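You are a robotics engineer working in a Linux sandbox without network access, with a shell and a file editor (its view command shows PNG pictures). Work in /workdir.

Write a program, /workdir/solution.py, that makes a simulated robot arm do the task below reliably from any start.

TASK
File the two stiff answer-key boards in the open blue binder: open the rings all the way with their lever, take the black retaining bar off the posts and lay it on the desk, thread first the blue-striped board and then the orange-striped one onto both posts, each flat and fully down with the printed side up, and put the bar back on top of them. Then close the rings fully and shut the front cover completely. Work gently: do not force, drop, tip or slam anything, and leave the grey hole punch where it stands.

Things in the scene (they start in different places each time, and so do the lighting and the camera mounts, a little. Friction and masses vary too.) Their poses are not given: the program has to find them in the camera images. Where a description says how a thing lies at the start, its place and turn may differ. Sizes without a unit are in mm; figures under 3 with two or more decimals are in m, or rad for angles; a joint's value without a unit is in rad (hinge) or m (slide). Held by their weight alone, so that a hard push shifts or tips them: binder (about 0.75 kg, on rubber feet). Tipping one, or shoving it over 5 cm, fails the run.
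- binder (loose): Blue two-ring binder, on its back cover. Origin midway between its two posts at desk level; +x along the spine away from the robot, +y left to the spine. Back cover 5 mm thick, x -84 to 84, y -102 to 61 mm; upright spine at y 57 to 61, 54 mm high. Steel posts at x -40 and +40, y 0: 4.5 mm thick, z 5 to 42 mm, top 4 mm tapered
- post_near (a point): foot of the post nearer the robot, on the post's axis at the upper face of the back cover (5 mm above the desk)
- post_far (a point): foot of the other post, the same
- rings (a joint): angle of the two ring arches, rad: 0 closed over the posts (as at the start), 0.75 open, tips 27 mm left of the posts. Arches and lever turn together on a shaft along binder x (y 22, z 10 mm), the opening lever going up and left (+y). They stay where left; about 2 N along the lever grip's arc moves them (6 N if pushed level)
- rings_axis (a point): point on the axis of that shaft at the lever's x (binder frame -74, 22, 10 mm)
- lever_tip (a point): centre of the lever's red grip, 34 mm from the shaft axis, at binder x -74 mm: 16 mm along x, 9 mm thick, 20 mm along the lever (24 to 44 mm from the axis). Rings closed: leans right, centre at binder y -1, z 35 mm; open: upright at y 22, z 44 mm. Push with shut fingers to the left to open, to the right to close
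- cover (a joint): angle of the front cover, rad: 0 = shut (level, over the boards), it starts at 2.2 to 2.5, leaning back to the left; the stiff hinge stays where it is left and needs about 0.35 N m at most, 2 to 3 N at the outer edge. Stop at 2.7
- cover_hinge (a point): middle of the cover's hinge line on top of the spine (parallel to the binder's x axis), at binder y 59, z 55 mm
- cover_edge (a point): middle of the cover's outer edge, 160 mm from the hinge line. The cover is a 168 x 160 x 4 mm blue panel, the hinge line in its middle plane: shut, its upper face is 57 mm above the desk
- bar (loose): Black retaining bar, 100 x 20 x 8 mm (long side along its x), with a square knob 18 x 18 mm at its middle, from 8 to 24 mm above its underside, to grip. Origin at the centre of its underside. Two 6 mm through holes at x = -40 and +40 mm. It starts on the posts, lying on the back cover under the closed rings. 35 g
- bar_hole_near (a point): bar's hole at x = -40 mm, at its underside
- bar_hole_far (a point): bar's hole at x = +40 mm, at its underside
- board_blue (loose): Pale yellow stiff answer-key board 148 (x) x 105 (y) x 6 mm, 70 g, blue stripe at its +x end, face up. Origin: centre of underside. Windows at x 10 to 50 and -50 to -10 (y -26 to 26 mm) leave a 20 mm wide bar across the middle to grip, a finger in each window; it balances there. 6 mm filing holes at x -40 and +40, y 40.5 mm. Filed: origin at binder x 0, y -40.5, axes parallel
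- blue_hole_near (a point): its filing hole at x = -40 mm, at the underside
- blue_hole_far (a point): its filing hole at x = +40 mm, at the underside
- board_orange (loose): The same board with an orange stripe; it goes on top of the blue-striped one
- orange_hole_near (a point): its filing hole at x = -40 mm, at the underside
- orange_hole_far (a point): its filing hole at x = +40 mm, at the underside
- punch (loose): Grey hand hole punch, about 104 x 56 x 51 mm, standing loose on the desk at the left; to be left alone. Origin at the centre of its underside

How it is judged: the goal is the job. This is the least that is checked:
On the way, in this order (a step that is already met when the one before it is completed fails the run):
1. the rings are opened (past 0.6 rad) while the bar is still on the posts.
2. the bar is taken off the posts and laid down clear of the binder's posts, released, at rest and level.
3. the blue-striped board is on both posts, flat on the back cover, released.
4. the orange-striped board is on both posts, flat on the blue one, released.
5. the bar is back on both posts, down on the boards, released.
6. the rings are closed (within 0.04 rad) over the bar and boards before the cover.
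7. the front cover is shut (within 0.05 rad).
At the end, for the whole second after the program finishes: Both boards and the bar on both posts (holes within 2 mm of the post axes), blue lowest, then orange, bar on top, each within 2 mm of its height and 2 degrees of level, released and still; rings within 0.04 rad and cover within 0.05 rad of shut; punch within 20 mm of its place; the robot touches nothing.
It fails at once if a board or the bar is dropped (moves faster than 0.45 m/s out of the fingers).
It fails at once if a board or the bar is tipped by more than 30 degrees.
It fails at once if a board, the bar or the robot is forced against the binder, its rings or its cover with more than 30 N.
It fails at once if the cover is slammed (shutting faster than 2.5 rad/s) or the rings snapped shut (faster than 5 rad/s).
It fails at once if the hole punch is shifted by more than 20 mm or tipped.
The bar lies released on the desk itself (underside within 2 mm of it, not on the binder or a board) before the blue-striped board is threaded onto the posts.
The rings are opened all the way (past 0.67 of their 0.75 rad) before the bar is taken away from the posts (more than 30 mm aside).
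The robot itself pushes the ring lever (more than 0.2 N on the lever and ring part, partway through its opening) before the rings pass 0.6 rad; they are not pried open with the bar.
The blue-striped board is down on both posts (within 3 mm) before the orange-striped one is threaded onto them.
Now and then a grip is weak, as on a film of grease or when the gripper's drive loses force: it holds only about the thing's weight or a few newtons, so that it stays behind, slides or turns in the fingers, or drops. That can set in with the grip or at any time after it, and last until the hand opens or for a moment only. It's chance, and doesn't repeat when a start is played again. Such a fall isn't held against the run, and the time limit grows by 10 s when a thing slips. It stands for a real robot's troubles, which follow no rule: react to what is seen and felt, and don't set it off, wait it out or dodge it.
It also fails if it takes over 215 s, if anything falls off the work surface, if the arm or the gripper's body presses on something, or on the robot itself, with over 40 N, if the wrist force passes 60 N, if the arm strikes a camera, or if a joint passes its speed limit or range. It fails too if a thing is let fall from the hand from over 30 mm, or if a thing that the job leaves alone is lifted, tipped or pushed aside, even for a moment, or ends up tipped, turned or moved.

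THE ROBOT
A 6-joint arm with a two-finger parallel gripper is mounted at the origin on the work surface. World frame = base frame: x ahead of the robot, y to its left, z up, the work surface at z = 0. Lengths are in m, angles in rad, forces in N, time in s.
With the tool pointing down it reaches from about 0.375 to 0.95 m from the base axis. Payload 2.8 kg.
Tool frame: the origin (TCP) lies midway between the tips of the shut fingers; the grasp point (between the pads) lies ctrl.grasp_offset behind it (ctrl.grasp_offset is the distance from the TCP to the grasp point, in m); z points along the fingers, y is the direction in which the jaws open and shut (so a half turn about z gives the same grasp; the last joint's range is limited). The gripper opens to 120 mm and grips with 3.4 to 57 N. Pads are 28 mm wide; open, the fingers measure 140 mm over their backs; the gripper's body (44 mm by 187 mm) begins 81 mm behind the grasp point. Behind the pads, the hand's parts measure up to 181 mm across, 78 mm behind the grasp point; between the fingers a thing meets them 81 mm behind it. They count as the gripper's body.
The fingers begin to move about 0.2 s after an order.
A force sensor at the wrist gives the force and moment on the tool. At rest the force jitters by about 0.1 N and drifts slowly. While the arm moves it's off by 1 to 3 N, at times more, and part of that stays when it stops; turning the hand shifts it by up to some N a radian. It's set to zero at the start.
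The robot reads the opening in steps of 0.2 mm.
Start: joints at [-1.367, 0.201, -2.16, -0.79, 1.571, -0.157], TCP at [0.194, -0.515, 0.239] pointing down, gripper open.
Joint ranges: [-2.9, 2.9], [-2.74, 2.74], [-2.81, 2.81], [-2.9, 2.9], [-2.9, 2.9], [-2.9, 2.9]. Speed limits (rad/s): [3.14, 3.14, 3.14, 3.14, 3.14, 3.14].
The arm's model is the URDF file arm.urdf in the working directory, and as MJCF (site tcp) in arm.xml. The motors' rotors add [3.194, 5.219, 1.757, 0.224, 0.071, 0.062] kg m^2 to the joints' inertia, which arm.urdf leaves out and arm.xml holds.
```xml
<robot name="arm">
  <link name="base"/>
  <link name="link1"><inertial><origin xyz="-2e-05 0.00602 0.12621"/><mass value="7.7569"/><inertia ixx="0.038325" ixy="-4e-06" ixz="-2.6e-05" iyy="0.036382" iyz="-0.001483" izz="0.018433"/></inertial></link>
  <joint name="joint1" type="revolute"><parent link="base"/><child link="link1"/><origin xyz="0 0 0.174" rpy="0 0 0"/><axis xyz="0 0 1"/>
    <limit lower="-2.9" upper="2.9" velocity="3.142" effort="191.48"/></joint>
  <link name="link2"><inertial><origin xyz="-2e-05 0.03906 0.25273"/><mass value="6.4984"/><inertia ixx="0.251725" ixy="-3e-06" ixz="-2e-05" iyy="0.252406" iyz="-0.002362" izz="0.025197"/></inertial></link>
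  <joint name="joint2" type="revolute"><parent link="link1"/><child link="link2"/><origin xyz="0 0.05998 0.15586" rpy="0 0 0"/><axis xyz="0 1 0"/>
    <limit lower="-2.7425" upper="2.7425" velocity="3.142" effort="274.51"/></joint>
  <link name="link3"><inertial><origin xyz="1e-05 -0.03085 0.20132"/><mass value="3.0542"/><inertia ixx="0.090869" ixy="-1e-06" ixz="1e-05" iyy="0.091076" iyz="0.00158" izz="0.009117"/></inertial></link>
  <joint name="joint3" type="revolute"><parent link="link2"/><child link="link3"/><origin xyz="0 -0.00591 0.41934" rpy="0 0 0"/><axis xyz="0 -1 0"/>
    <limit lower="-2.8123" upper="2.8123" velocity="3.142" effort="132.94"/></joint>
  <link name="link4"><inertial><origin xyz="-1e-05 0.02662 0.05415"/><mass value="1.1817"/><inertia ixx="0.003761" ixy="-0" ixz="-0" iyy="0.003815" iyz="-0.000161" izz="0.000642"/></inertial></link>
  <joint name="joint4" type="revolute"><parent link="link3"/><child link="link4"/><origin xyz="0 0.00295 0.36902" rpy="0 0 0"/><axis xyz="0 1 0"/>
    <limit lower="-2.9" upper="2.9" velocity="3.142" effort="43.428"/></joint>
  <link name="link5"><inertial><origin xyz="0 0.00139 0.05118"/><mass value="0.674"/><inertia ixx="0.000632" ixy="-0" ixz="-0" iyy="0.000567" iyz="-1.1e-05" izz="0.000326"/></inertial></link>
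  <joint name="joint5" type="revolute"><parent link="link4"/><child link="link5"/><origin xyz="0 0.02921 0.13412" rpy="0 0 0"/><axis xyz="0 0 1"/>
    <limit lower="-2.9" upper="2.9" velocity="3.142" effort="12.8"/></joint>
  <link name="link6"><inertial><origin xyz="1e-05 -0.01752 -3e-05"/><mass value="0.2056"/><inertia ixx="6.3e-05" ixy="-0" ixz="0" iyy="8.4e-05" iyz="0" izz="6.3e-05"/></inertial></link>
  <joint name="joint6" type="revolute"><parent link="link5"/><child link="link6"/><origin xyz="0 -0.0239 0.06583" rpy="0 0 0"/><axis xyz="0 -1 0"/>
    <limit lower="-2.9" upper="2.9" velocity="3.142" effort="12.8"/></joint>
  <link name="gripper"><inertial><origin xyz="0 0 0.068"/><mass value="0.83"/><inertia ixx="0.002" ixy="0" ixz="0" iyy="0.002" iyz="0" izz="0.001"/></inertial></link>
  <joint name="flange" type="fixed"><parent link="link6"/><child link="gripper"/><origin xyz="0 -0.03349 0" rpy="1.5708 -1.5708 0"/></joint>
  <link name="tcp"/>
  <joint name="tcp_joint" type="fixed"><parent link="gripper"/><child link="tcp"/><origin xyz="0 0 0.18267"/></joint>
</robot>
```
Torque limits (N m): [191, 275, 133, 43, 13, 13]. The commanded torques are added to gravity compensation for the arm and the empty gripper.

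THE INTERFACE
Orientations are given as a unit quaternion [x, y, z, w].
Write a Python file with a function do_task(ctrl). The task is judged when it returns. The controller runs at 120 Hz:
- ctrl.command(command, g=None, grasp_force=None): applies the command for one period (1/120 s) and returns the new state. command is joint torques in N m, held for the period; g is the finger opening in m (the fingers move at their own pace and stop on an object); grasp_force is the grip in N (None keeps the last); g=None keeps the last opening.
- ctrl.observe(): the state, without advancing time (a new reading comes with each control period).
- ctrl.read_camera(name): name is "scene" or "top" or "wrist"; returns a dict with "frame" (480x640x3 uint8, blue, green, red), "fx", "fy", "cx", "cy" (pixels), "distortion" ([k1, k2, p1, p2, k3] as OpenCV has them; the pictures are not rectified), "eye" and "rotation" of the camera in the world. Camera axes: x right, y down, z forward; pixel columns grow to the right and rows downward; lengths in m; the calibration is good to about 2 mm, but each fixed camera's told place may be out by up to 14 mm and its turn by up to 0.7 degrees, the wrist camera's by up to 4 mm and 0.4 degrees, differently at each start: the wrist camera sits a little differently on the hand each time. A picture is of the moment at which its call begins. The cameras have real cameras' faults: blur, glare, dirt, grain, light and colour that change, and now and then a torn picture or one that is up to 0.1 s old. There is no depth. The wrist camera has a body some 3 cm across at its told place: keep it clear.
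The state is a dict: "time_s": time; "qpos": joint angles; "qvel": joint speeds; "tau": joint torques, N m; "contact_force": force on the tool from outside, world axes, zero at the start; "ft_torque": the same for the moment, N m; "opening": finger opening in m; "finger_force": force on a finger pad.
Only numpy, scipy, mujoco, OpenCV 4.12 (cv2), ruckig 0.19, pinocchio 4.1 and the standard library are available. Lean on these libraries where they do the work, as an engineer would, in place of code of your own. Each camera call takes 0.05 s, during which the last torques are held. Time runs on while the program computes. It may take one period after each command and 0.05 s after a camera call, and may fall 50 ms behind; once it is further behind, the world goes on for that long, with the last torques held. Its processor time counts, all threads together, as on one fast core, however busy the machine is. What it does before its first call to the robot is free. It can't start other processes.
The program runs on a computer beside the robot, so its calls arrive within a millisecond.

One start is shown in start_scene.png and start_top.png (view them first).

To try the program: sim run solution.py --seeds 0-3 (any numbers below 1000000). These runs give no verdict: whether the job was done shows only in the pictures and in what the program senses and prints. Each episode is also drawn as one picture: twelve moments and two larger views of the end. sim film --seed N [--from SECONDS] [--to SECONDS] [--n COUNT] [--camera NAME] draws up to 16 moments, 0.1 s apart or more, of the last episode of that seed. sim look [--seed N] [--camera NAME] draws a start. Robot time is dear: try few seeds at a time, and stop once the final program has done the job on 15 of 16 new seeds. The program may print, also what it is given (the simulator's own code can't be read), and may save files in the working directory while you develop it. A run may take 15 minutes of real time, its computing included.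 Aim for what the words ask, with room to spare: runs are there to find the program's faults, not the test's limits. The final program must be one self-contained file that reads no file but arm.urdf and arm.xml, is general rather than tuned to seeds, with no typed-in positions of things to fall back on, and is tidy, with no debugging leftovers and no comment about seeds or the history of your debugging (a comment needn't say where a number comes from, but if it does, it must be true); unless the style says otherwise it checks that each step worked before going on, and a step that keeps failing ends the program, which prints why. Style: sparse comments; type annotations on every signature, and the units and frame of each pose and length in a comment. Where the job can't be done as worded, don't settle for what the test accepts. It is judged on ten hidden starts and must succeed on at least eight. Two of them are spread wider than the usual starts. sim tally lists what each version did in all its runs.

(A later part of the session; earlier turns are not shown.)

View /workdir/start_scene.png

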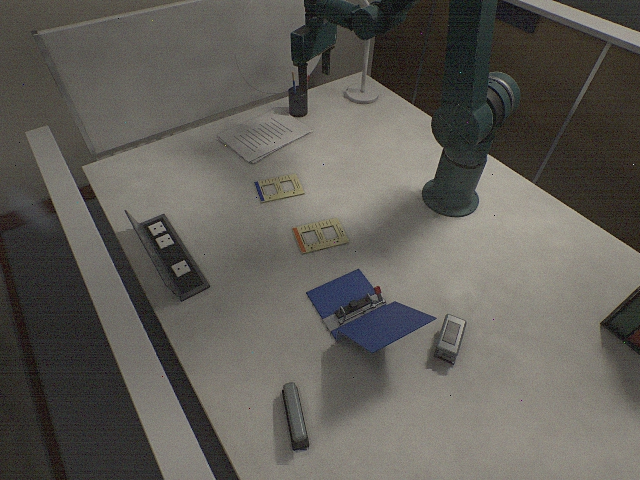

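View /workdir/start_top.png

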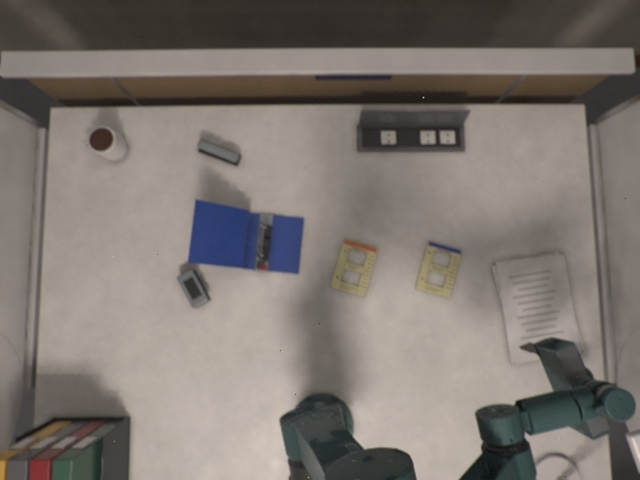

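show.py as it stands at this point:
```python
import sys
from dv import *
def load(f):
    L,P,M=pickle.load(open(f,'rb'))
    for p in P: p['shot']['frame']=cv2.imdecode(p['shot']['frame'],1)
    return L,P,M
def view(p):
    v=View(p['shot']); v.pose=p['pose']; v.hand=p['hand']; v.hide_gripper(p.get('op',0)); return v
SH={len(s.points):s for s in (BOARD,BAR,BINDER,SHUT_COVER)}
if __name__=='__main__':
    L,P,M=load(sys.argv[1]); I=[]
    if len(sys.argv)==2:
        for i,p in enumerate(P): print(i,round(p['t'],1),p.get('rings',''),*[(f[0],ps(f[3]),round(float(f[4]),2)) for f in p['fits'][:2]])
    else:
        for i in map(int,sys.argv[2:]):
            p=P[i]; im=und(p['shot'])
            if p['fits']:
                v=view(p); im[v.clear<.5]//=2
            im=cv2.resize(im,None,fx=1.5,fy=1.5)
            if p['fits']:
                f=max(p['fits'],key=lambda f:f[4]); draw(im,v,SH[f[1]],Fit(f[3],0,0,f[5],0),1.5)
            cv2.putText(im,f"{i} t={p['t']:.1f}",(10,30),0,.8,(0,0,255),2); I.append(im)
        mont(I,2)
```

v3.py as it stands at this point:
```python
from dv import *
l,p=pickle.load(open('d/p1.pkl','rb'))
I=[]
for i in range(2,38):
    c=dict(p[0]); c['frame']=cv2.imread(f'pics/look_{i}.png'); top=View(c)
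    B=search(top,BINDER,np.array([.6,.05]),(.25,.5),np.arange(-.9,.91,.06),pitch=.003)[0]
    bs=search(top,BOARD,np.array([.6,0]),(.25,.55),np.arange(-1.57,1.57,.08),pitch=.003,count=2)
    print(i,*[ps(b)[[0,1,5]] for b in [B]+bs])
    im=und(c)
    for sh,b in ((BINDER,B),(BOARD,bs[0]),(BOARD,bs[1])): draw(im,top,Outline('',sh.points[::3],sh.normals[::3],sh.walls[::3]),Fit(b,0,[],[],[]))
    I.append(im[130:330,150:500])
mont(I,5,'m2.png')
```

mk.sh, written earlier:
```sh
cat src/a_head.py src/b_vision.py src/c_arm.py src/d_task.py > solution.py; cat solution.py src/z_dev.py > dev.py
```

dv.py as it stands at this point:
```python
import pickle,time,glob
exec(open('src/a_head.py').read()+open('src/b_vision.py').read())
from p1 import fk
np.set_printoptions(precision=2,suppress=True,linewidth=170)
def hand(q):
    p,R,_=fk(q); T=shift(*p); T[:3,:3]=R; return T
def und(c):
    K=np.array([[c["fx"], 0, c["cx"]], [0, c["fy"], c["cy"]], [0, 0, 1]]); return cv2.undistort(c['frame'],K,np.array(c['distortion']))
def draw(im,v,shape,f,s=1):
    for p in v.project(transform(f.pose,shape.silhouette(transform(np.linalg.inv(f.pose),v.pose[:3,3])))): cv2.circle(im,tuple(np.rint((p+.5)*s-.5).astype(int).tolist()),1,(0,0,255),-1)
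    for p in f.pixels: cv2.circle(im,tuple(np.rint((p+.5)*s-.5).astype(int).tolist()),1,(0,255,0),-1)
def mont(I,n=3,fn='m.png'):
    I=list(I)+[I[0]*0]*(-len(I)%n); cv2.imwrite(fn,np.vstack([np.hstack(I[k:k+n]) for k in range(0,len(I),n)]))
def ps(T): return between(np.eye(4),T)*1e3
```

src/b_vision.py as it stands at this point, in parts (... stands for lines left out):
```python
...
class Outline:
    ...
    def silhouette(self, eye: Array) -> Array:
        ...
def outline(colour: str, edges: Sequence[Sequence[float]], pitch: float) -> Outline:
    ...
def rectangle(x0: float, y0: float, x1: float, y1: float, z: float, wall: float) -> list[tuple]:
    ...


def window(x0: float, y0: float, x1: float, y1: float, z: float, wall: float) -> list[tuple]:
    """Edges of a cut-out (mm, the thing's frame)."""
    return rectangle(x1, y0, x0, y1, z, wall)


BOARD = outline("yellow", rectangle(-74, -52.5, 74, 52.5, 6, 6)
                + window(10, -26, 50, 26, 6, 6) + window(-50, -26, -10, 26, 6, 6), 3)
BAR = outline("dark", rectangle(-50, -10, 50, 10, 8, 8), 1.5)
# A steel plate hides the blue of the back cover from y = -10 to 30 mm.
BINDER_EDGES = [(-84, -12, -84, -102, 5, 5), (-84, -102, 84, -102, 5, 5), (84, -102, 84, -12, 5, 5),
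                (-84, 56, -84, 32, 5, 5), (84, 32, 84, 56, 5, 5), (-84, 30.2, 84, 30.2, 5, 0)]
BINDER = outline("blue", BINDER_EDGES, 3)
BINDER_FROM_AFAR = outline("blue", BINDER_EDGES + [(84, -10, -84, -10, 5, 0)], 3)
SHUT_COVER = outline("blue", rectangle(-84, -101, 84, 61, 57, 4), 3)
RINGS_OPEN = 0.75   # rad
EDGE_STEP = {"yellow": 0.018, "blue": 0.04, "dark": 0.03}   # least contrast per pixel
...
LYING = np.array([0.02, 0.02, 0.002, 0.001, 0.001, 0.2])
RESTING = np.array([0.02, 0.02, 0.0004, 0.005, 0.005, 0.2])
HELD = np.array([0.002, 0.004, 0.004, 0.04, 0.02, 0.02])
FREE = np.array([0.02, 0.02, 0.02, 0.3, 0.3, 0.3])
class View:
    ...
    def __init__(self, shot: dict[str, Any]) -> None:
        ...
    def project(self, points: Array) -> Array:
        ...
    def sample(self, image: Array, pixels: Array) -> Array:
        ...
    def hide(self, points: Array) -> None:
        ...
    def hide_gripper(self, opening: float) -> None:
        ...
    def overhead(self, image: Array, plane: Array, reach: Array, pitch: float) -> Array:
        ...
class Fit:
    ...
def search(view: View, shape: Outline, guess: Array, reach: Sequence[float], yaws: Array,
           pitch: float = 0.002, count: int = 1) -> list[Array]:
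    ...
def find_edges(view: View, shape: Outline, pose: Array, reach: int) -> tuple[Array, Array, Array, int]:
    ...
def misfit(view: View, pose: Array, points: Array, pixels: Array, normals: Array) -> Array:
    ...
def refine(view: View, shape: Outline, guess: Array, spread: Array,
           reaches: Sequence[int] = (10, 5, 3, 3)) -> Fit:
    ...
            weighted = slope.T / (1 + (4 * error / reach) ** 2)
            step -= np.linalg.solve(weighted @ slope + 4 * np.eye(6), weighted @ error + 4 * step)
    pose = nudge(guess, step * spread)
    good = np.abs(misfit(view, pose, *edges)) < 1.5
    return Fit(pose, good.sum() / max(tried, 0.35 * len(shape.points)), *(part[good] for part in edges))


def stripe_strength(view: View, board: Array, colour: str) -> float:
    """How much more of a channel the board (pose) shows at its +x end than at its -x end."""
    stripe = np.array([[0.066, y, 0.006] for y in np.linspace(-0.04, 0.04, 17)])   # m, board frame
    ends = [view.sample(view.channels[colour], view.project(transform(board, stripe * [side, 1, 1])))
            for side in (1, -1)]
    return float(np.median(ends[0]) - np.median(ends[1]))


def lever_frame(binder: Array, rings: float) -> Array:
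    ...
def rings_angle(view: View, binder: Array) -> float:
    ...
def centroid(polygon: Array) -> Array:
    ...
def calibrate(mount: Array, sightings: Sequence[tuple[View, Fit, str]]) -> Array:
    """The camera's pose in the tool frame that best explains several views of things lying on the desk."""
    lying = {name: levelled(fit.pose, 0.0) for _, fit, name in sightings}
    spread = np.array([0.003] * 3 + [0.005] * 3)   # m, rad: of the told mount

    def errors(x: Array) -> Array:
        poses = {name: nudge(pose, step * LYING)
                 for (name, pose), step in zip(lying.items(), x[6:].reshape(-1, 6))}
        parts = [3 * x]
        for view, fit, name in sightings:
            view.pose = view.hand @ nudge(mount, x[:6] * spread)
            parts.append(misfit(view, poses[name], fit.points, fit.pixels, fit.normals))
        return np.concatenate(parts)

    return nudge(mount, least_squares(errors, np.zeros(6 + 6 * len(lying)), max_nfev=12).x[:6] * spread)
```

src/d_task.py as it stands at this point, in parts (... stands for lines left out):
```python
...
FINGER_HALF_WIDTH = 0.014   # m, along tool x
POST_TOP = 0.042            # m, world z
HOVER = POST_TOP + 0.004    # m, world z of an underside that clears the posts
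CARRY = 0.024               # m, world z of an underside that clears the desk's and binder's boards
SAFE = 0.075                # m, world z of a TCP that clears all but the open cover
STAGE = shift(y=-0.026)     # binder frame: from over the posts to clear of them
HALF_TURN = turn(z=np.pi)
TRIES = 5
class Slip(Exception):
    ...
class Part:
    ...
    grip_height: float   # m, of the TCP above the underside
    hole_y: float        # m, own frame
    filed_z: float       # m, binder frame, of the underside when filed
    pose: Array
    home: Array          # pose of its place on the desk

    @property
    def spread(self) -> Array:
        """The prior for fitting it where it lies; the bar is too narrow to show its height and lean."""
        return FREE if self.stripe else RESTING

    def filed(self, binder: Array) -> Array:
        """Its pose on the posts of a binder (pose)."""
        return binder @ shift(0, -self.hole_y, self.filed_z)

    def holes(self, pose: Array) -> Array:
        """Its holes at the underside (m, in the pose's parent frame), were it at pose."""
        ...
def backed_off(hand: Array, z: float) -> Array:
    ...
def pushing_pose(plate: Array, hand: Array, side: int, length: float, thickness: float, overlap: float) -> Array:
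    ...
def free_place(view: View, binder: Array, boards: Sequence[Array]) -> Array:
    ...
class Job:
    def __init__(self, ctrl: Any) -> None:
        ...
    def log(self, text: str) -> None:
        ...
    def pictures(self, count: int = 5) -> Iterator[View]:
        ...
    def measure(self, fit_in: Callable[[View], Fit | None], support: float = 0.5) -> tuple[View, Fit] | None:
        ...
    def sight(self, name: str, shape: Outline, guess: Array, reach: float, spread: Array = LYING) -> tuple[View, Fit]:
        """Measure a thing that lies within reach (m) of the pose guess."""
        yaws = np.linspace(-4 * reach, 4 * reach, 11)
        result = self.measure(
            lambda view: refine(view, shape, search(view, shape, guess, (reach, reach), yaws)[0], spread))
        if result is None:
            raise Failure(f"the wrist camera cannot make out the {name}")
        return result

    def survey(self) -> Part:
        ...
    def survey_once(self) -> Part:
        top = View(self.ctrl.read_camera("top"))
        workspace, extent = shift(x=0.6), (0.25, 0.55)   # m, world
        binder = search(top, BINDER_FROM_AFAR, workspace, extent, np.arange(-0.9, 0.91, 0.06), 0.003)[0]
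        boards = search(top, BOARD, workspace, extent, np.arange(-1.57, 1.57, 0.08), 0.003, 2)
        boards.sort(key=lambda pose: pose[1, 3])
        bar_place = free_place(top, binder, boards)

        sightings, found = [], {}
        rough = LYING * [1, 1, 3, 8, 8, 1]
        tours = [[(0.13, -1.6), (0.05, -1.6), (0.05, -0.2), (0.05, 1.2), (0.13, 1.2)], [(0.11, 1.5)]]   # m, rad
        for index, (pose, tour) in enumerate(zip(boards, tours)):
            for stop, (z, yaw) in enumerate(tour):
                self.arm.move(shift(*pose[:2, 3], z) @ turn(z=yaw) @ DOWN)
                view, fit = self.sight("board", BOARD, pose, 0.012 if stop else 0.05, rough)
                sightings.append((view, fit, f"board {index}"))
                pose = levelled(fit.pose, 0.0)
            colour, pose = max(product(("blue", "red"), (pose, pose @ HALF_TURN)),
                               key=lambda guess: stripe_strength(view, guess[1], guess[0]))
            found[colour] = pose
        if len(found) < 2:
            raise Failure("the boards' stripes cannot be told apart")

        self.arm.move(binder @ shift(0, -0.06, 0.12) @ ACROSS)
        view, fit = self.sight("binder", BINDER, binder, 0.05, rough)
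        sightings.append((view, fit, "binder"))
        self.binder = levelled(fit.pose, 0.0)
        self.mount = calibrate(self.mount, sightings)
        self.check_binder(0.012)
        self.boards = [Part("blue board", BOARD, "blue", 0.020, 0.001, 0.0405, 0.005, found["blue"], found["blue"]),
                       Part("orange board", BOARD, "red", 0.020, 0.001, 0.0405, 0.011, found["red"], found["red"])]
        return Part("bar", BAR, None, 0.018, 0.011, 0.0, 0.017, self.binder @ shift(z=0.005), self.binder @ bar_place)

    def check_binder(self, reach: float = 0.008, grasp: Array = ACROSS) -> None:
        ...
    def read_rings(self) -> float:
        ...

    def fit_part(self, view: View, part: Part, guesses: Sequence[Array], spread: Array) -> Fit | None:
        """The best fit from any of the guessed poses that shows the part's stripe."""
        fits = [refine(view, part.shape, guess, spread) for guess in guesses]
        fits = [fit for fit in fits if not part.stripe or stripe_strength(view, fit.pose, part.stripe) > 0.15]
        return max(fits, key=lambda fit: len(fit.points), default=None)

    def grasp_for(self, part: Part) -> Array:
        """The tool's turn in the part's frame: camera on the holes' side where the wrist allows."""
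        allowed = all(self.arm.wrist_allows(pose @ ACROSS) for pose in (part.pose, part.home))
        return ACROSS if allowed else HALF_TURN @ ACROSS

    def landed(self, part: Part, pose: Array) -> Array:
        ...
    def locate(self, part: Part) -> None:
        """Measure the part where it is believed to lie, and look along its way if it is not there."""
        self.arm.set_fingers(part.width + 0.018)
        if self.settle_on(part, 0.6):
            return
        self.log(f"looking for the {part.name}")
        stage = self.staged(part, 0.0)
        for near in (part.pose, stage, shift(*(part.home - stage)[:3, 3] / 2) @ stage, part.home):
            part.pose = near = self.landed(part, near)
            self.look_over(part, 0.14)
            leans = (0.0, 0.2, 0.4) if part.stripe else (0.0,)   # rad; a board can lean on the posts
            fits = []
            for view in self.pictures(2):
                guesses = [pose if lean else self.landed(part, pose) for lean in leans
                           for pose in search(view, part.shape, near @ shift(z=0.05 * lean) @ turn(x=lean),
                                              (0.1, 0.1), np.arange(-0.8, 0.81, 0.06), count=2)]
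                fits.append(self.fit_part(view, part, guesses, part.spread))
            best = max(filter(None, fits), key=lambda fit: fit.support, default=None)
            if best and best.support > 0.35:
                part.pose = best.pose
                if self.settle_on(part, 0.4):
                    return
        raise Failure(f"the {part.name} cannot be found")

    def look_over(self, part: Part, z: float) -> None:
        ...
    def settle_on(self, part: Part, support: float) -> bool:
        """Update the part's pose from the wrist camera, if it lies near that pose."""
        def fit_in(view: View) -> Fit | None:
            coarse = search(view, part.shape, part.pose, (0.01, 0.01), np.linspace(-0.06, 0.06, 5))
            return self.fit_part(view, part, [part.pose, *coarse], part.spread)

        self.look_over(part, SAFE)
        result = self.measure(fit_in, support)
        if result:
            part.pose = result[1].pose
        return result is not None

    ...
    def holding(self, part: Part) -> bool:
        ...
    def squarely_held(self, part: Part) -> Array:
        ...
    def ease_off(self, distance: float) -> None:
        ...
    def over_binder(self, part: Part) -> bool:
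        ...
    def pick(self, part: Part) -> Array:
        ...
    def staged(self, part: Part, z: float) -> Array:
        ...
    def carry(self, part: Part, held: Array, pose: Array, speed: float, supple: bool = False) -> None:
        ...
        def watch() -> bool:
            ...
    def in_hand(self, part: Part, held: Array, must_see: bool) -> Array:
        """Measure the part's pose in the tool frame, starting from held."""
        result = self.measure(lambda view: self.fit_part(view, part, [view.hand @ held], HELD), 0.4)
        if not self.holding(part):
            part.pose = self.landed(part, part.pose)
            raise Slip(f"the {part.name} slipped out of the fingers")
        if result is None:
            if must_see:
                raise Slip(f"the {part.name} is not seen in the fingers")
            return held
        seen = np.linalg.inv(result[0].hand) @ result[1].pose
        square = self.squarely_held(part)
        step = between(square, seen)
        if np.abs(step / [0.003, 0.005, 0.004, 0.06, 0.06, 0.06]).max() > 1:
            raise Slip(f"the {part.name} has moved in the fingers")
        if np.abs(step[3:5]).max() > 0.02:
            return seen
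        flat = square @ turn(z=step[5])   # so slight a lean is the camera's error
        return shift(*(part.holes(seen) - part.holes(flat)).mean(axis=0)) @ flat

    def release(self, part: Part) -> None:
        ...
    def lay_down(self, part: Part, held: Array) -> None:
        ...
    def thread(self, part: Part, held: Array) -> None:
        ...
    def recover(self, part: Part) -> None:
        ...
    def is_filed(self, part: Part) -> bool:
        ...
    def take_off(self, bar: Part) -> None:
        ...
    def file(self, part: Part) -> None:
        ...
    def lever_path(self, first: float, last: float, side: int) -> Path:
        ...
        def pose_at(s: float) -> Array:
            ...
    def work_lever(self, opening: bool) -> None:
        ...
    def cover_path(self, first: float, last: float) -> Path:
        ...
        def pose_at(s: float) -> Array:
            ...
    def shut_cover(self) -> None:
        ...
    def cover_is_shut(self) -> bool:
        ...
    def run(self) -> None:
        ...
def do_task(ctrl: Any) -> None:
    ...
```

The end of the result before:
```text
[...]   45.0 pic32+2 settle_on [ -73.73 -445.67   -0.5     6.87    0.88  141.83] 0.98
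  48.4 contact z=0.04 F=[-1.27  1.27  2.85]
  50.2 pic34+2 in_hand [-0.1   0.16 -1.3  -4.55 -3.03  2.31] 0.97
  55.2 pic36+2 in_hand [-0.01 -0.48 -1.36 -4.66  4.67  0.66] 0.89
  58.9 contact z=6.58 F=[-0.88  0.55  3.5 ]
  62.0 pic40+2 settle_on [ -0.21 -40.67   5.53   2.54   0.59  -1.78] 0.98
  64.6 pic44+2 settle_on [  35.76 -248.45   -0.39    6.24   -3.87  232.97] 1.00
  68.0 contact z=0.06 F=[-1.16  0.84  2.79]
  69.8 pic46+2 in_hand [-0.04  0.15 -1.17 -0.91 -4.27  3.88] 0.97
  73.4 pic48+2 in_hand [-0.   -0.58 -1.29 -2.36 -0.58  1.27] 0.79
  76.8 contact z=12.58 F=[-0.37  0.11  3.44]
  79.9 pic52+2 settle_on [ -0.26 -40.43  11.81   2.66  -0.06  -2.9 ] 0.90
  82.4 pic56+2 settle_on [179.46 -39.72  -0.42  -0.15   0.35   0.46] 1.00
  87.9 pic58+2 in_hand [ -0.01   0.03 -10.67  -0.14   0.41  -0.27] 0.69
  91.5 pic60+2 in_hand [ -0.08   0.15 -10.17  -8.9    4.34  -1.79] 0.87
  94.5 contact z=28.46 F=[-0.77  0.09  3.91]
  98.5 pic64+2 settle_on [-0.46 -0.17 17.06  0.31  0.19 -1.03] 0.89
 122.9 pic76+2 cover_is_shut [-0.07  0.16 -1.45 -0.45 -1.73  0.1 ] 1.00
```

```bash
cd /workdir; head -9 d/r_4223_162.txt; python3 show.py d/r_3944_51.pkl 44 52; mv m.png m2.png; python3 show.py d/r_4223_162.pkl 2 4 6 8 12 32
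```

View /workdir/m.png

View /workdir/m2.png

```text
   3.2 pic2+2 sight [ 508.42 -323.51    2.87   -0.27   -0.56   85.27] 0.96
   4.7 pic4+2 sight [ 493.67 -324.79    2.12    3.55    0.22   85.78] 0.59
   6.6 pic6+2 sight [ 492.7  -324.06    2.86    1.51   -2.46   84.07] 0.67
   8.6 pic8+2 sight [ 491.63 -324.54    2.61   -0.42   -1.61   85.91] 0.58
  10.1 pic10+2 sight [ 491.43 -324.64    3.03   -0.64   -1.32   85.91] 0.59
  11.9 pic12+2 sight [ 589.14 -142.96    2.64   -3.06   -2.37   50.61] 1.00
  13.9 pic14+2 sight [539.52 149.06   1.89  -1.33   1.07  20.88] 1.00
mount [-15.7    1.26  -0.7   15.17  78.23 -12.59]
  15.3 pic16+2 sight [543.93 151.32   0.51   0.1   -0.04  53.78] 0.77
```

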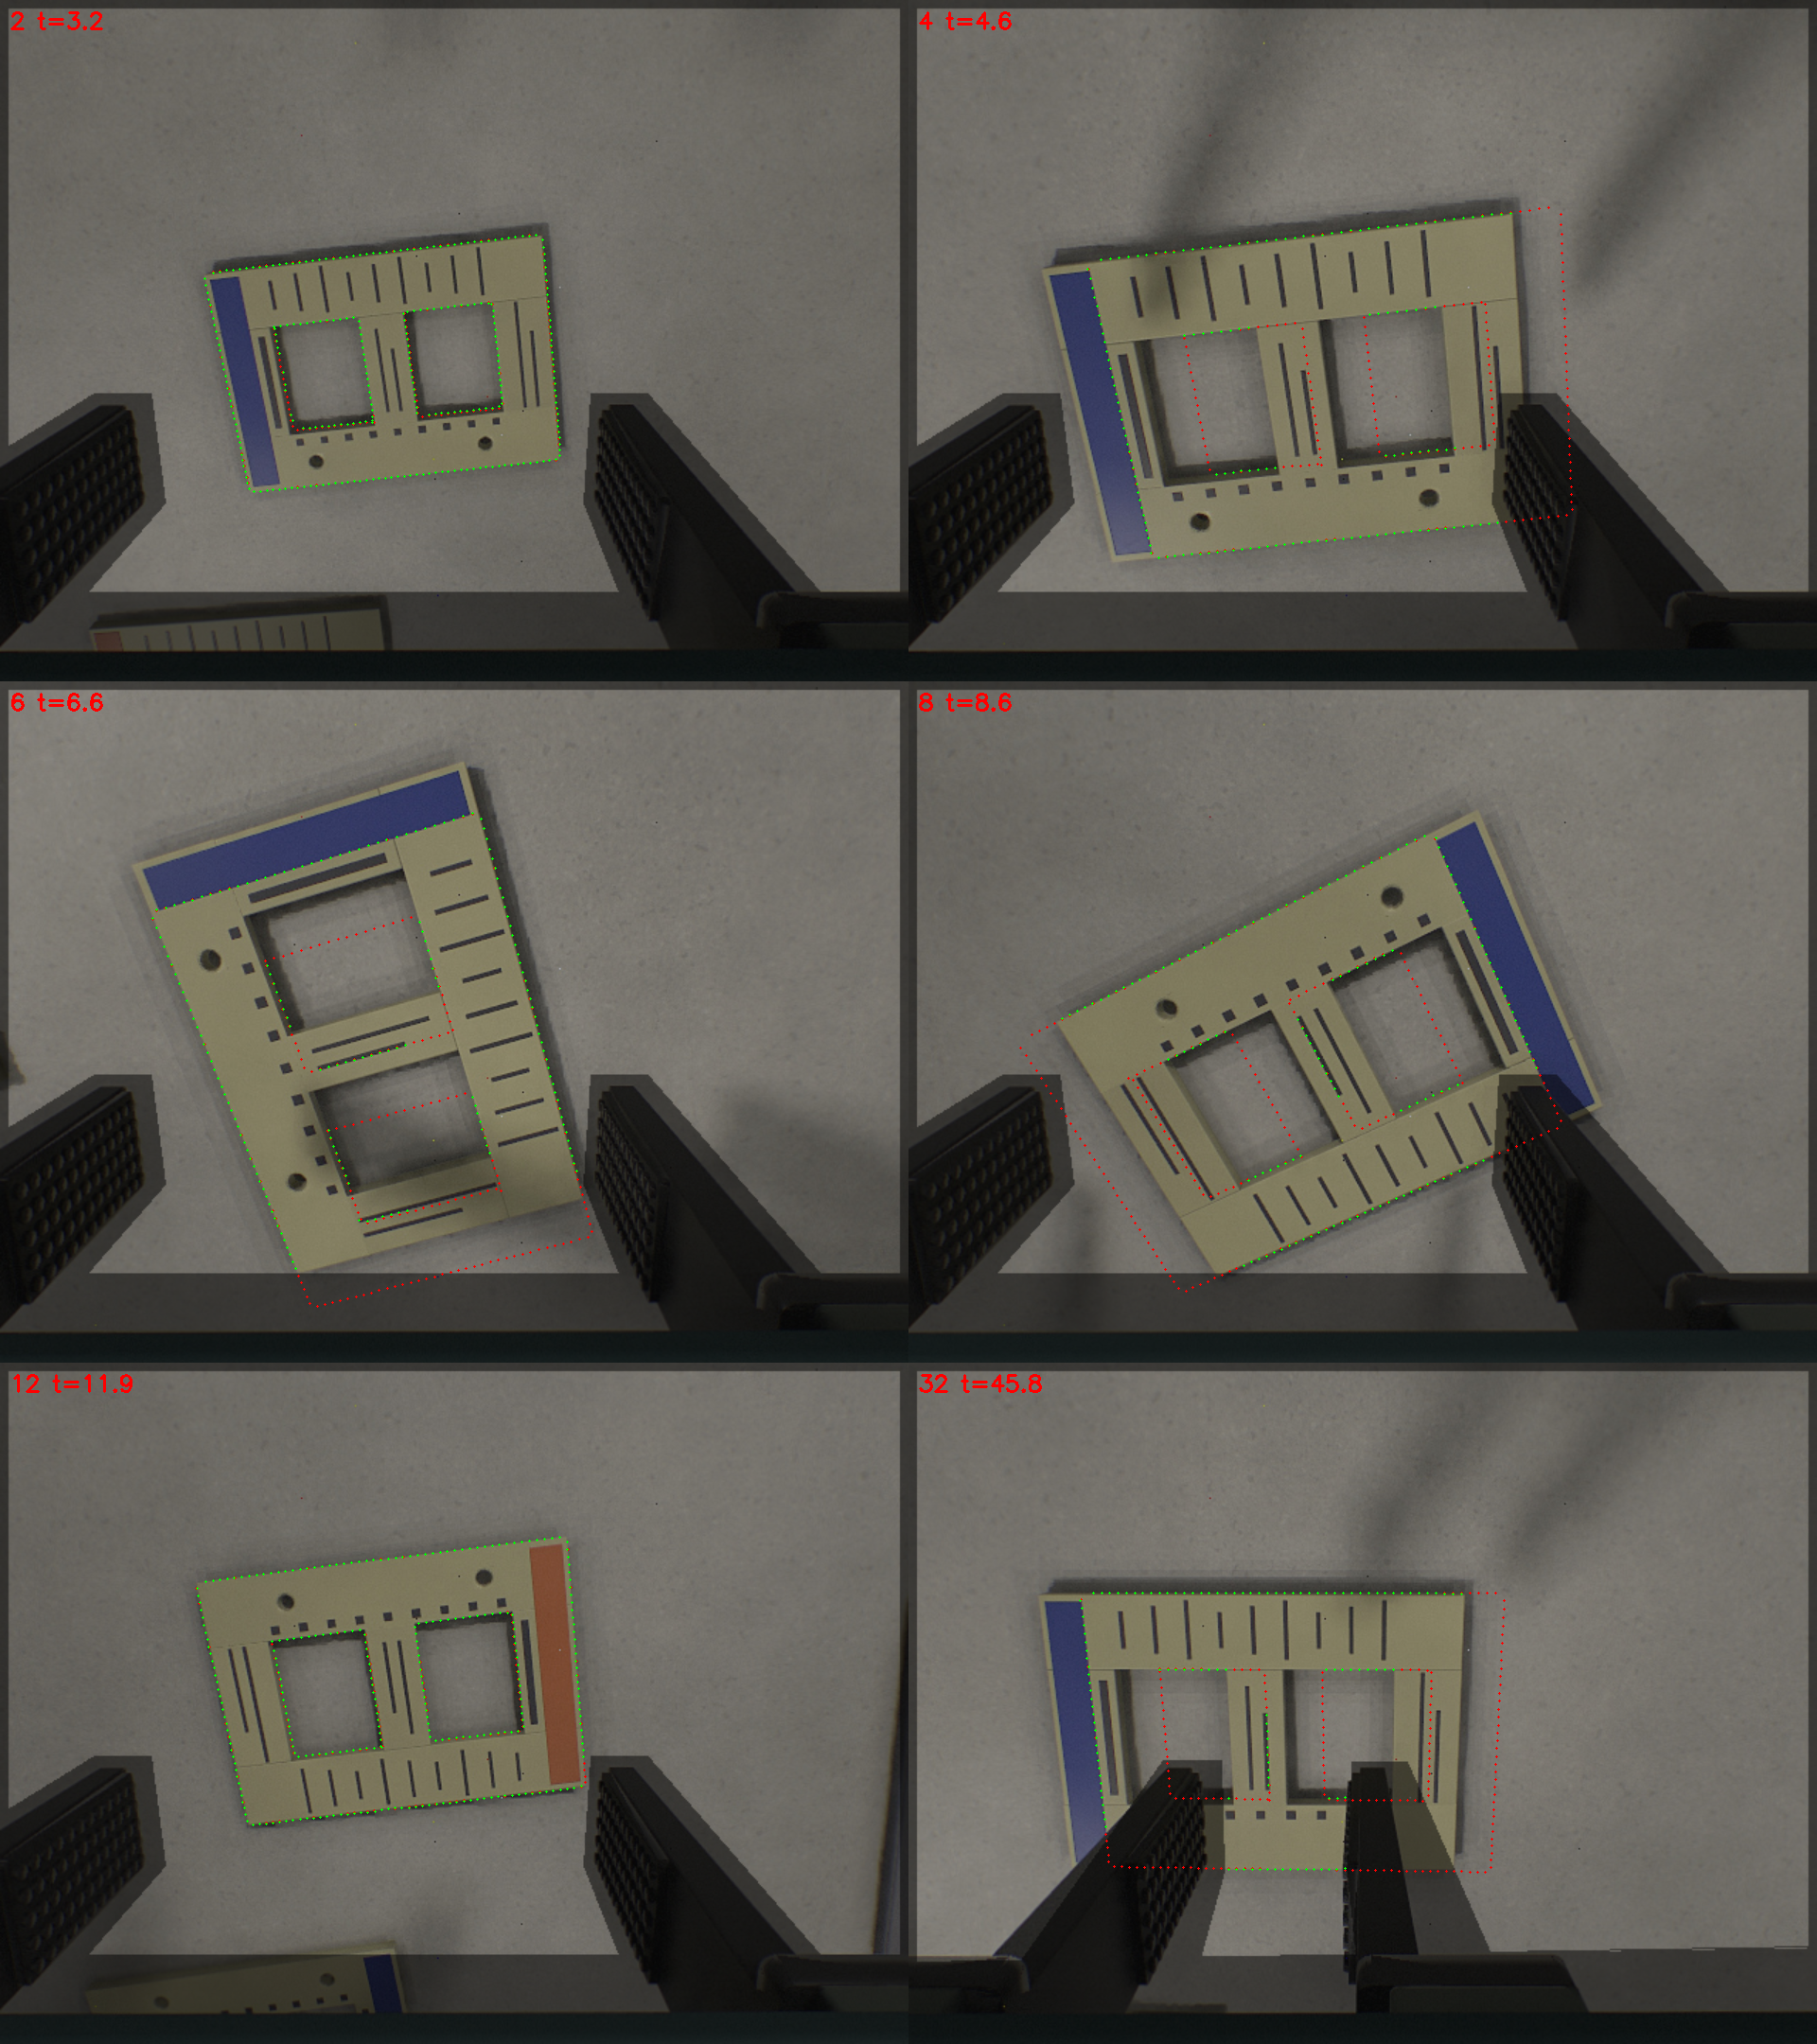

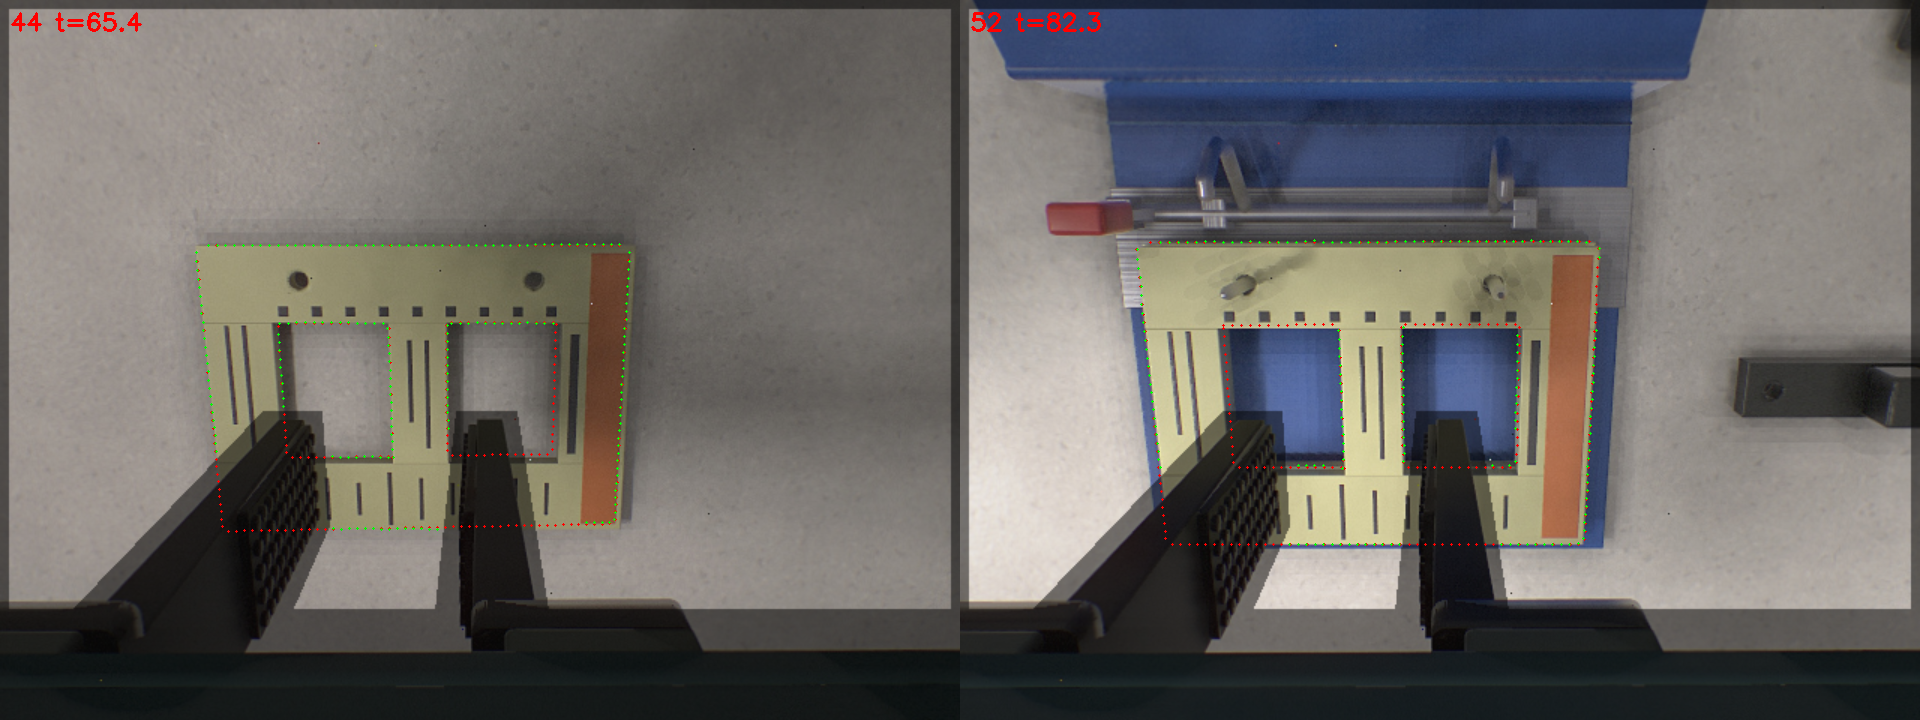

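```bash
cd /workdir; python3 - <<'E'
def rep(s,a,b):
    assert a in s,a
    return s.replace(a,b)
def cut(s,a,b,n):
    i=s.index(a); j=s.index(b,i); return s[:i]+n+s[j:]
s=open('src/b_vision.py').read()
s=rep(s,'BOARD = outline("yellow", rectangle(-74, -52.5, 74, 52.5, 6, 6)\n','''# The board's +x edge is left out: the stripe's own edges are too easily taken for it.
BOARD = outline("yellow", [(74, 52.5, -74, 52.5, 6, 6), (-74, 52.5, -74, -52.5, 6, 6), (-74, -52.5, 74, -52.5, 6, 6)]
''')
s=rep(s,'''    return nudge(mount, least_squares(errors, np.zeros(6 + 6 * len(lying)), max_nfev=12).x[:6] * spread)
''','''    correction = least_squares(errors, np.zeros(6 + 6 * len(lying)), max_nfev=12).x[:6]
    if np.abs(correction).max() > 3.5:
        raise Failure("the wrist camera's pictures contradict each other")
    return nudge(mount, correction * spread)
''')
s=rep(s,'def stripe_strength','''def best_fit(fits: Sequence[Fit | None]) -> Fit | None:
    return max(filter(None, fits), key=lambda fit: len(fit.points), default=None)


def stripe_strength''')
open('src/b_vision.py','w').write(s)
s=open('src/d_task.py').read()
s=cut(s,'    @property\n    def spread','    def filed(self','')
s=cut(s,'        result = self.measure(\n            lambda view: refine(view, shape','        if result is None','''
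        def fit_in(view: View) -> Fit | None:
            starts = [guess, *search(view, shape, guess, (reach, reach), yaws)]
            return best_fit([refine(view, shape, start, spread) for start in starts])

        result = self.measure(fit_in, 0.65)
''')
s=cut(s,'        fits = [fit for fit in fits if not part.stripe','    def grasp_for','''        return best_fit([fit for fit in fits if not part.stripe or stripe_strength(view, fit.pose, part.stripe) > 0.15])

    def fit_lying(self, view: View, part: Part, guesses: Sequence[Array]) -> Fit | None:
        """Fit a part as lying flat, unless it is a board and clearly leans; the bar is too narrow to tell."""
        flat = self.fit_part(view, part, [self.landed(part, pose) for pose in guesses],
                             LYING if part.stripe else RESTING)
        free = self.fit_part(view, part, guesses, FREE) if part.stripe else None
        return free if flat is None or (free and len(free.points) > 1.15 * len(flat.points)) else flat

''')
s=cut(s,'                guesses = [pose if lean','            if best and','''                guesses = [pose for lean in leans
                           for pose in search(view, part.shape, near @ shift(z=0.05 * lean) @ turn(x=lean),
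                                              (0.1, 0.1), np.arange(-0.8, 0.81, 0.06), count=2)]
                fits.append(self.fit_lying(view, part, guesses))
            best = best_fit(fits)
''')
s=rep(s,'self.fit_part(view, part, [part.pose, *coarse], part.spread)','self.fit_lying(view, part, [part.pose, *coarse])')
s=cut(s,'                pose = levelled(fit.pose, 0.0)\n','        if len(found)','''                pose = levelled(fit.pose, 0.0)
            colour, pose = max(product(("blue", "red"), (pose, pose @ HALF_TURN)),
                               key=lambda guess: stripe_strength(view, guess[1], guess[0]))
            found[colour] = pose
''')
open('src/d_task.py','w').write(s)
E
sh mk.sh; python3 v3.py > top2.txt; cat > v5.py <<'E'
from show import *
import sys
for fn in sorted(glob.glob('d/r_*.pkl')):
    L,P,M=load(fn); print(fn); S=[]; prev=None
    for line in M:
        w=line.split()
        if len(w)<3 or not w[1].startswith('pic'): continue
        i=int(w[1][3:].split('+')[0]); p=P[i]; f0=p['fits'][0]
        if f0[0]!='yellow' and i>14: continue
        v=view(p); g=f0[2]
        if w[2]=='sight':
            if i<=10 and prev is not None: g=prev
            sh=BOARD if f0[0]=='yellow' else BINDER; r=.012 if 2<i<=10 else .05
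            fs=[refine(v,sh,x,LYING*[1,1,3,8,8,1]) for x in [g]+search(v,sh,g,(r,r),np.linspace(-4*r,4*r,11))]; f=best_fit(fs); prev=levelled(f.pose,0)
            S.append((v,f,'a' if i<=10 else str(i))); print('  ',i,ps(f.pose),[round(float(x.support),2) for x in fs])
            if i==14: m0=np.linalg.inv(v.hand)@v.pose; print('   mount',between(m0,calibrate(m0,S))*1e3)
        elif w[2]=='in_hand':
            f=refine(v,BOARD,g,HELD); print('  ',i,'held',ps(np.linalg.inv(v.hand@turn(z=np.pi/2)@turn(x=np.pi))@f.pose),round(f.support,2))
        else:
            c=search(v,BOARD,g,(.01,.01),np.linspace(-.06,.06,5))[0]
            print('  ',i,'lying',*[(ps(f.pose),round(float(f.support),2)) for f in (refine(v,BOARD,levelled(c,g[2,3]),LYING),refine(v,BOARD,c,FREE))])
E
python3 v5.py | sed 's/array//g'
```

View /workdir/m2.png

```text
d/r_3944_51.pkl
   2 [ 459.71 -289.95   -2.26   -2.23    0.29  -30.23] [0.94, 0.94]
   4 [ 459.5  -290.11   -2.73   -1.93   -3.33  -31.53] [0.93, 0.93]
   6 [ 459.05 -288.91   -2.66   -0.66    0.65  -31.21] [0.97, 0.97]
   8 [ 457.59 -289.08   -2.87   -1.58   -0.17  -30.7 ] [0.96, 0.96]
   10 [ 457.49 -289.27   -2.69   -1.43   -0.77  -30.82] [0.98, 0.98]
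   12 [ 635.12 -108.88   -2.49    3.59    0.2   -68.64] [0.92, 0.92]
   14 [585.9  191.19  -2.96  -0.74   0.3  -96.08] [1.0, 1.0]
   mount [ 0.77  1.44 -2.25  2.39  1.15  0.87]
   32 lying (([ 636.03, -109.37,   -0.5 ,    0.08,    0.03,  -68.3 ]), 0.99) (([ 636.17, -109.3 ,   -0.09,   11.92,   -0.85,  -68.93]), 0.99)
   34 held [ 0.33 -0.28 -1.9  14.9   8.86 -3.77] 0.95
   36 held [ 0.03 -0.34 -2.08  7.25  2.93 -0.88] 0.99
   40 lying (([582.62, 150.9 ,   5.73,   0.07,   0.01, -95.58]), 1.0) (([582.67, 150.97,   6.17,  13.33,  -4.78, -95.82]), 1.0)
   44 lying (([ 458.37, -290.04,   -1.15,    0.03,    0.  ,  -30.06]), 0.96) (([ 458.39, -290.03,   -1.09,    4.55,   -1.16,  -30.12]), 0.97)
   46 held [ 0.14  1.11 -1.51  0.2  -5.11  2.43] 0.91
   48 held [ 0.25  0.13 -1.85 -1.29  1.07  3.1 ] 0.6
   52 lying (([583.04, 151.3 ,  12.58,  -0.09,  -0.13, -99.02]), 0.74) (([582.95, 151.43,  12.9 , -10.68, -15.22, -94.34]), 0.73)
d/r_4058_286.pkl
   2 [ 434.14 -263.96   -0.25   -2.17    1.27 -349.42] [0.96, 0.96]
   4 [ 434.25 -263.59   -1.59    3.23    2.51 -348.79] [0.99, 0.99]
   6 [ 437.24 -261.76   -0.91    0.18    0.05 -348.74] [0.89, 0.89]
   8 [ 435.4  -258.61   -1.56    4.4    -0.87 -349.66] [0.97, 0.97]
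   10 [ 435.55 -258.62   -1.04    2.95   -2.18 -349.75] [0.93, 0.93]
   12 [ 512.8  -106.54   -1.2    -2.16   -2.59  189.56] [1.0, 1.0]
   14 [548.04 206.83  -1.34  -0.81  -0.21 -53.78] [0.95, 0.95]
   mount [ 0.06  2.84 -0.32 -0.11 -0.86 -0.85]
   32 lying (([ 434.33, -261.06,   -0.27,    0.08,    0.02, -348.28]), 0.99) (([ 434.42, -261.05,   -0.05,   11.13,   -2.  , -348.38]), 0.99)
   34 held [ 0.08  0.16 -0.9   5.33 -7.61  0.44] 0.97
   36 held [-0.05  0.15 -1.17  5.91 -9.83  0.57] 0.97
   40 lying (([544.97, 163.61,   5.89,   0.11,   0.03, -53.4 ]), 0.98) (([545.04, 163.69,   6.4 ,  16.51,  -5.26, -53.37]), 0.97)
   44 lying (([ 512.28, -109.41,   -0.88,    0.03,    0.02,  189.87]), 1.0) (([ 512.29, -109.4 ,   -0.86,    3.  ,    0.49,  189.37]), 1.0)
   46 held [ 0.05  0.19 -1.46  2.59 -5.83 -0.77] 0.95
   48 held [ 0.97 -0.31 -1.18 -7.39 11.21  1.97] 0.73
   52 lying (([545.06, 163.75,  11.73,  -0.01,  -0.04, -53.36]), 0.81) (([544.93, 163.77,  11.76,  -0.17,  -6.87, -51.84]), 0.85)
d/r_4223_162.pkl
   2 [ 508.4  -323.5     2.86   -0.61    0.38   85.88] [0.94, 0.94]
   4 [ 508.25 -323.67    2.61   -0.07   -0.58   85.67] [1.0, 1.0]
   6 [ 507.59 -322.8     2.8     2.41   -2.33   84.19] [1.0, 1.0]
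   8 [ 506.49 -323.22    2.91    2.76   -2.45   85.83] [1.0, 1.0]
   10 [ 506.21 -323.31    3.5     1.96   -1.26   85.85] [1.0, 1.0]
   12 [ 589.23 -142.93    2.78   -2.17   -2.22   50.46] [1.0, 1.0]
   14 [539.51 149.06   1.91  -1.14   0.96  20.94] [1.0, 1.0]
   mount [0.43 0.04 2.01 2.53 2.28 0.07]
   32 lying (([  488.87,  -327.08,     0.29,    -0.04,    -0.05, -3029.18]), 0.55) (([  491.08,  -326.87,     0.84,  -158.26,   -10.08, -3016.28]), 0.63)
d/r_4295_46.pkl
   2 [ 433.87 -274.52    3.27   -0.7     1.61  115.91] [0.98, 0.98]
   4 [ 433.7  -274.72    3.21   -2.6     0.26  115.42] [0.97, 0.97]
   6 [ 433.32 -275.46    3.3    -1.1     1.39  115.06] [0.89, 0.89]
   8 [ 433.64 -275.92    3.08   -0.58    2.26  114.62] [0.96, 0.96]
   10 [ 433.44 -276.08    3.13   -0.99    0.71  114.6 ] [0.96, 0.96]
   12 [548.46 -81.83   3.32  -1.23  -1.4  204.66] [0.96, 0.96]
   14 [519.54 167.23   3.13  -1.     0.75 -27.4 ] [1.0, 1.0]
   mount [-0.56 -0.63  2.46  2.89  1.93  0.77]
   32 lying (([ 433.7 , -275.68,   -0.38,    0.02,    0.05,  115.1 ]), 0.93) (([ 433.68, -275.73,   -0.56,   -1.28,    5.03,  114.2 ]), 0.9)
   34 held [ 0.1   0.24 -0.87 -5.65 -4.66  3.43] 0.98
   36 held [-0.01 -0.48 -1.36 -5.37  4.43  0.99] 0.87
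   40 lying (([518.14, 127.23,   5.75,  -0.01,   0.03, -29.44]), 0.98) (([518.13, 127.2 ,   5.57,  -4.48,   6.84, -31.22]), 0.99)
   44 lying (([548.48, -81.47,  -0.25,  -0.01,  -0.  , 205.44]), 0.97) (([548.46, -81.49,  -0.34,  -1.91,   0.33, 205.46]), 0.97)
   46 held [ 0.06  0.18 -0.91 -3.14 -5.54  5.63] 0.96
   48 held [ 0.83 -0.48 -0.64 -0.53 10.48  0.2 ] 0.69
   52 lying (([518.1 , 127.42,  12.16,   0.  ,   0.02, -30.97]), 0.89) (([518.13, 127.41,  12.16,  -0.72,   2.31, -31.44]), 0.89)
Traceback (most recent call last):
  File "/workdir/v3.py", line 6, in <module>
    B=search(top,BINDER,np.array([.6,.05]),(.25,.5),np.arange(-.9,.91,.06),pitch=.003)[0]
      ~~~~~~^^^^^^^^^^^^^^^^^^^^^^^^^^^^^^^^^^^^^^^^^^^^^^^^^^^^^^^^^^^^^^^^^^^^^^^^^^
  File "<string>", line 192, in search
ValueError: matmul: Input operand 1 has a mismatch in its core dimension 0, with gufunc signature (n?,k),(k,m?)->(n?,m?) (size 4 is different from 2)
```

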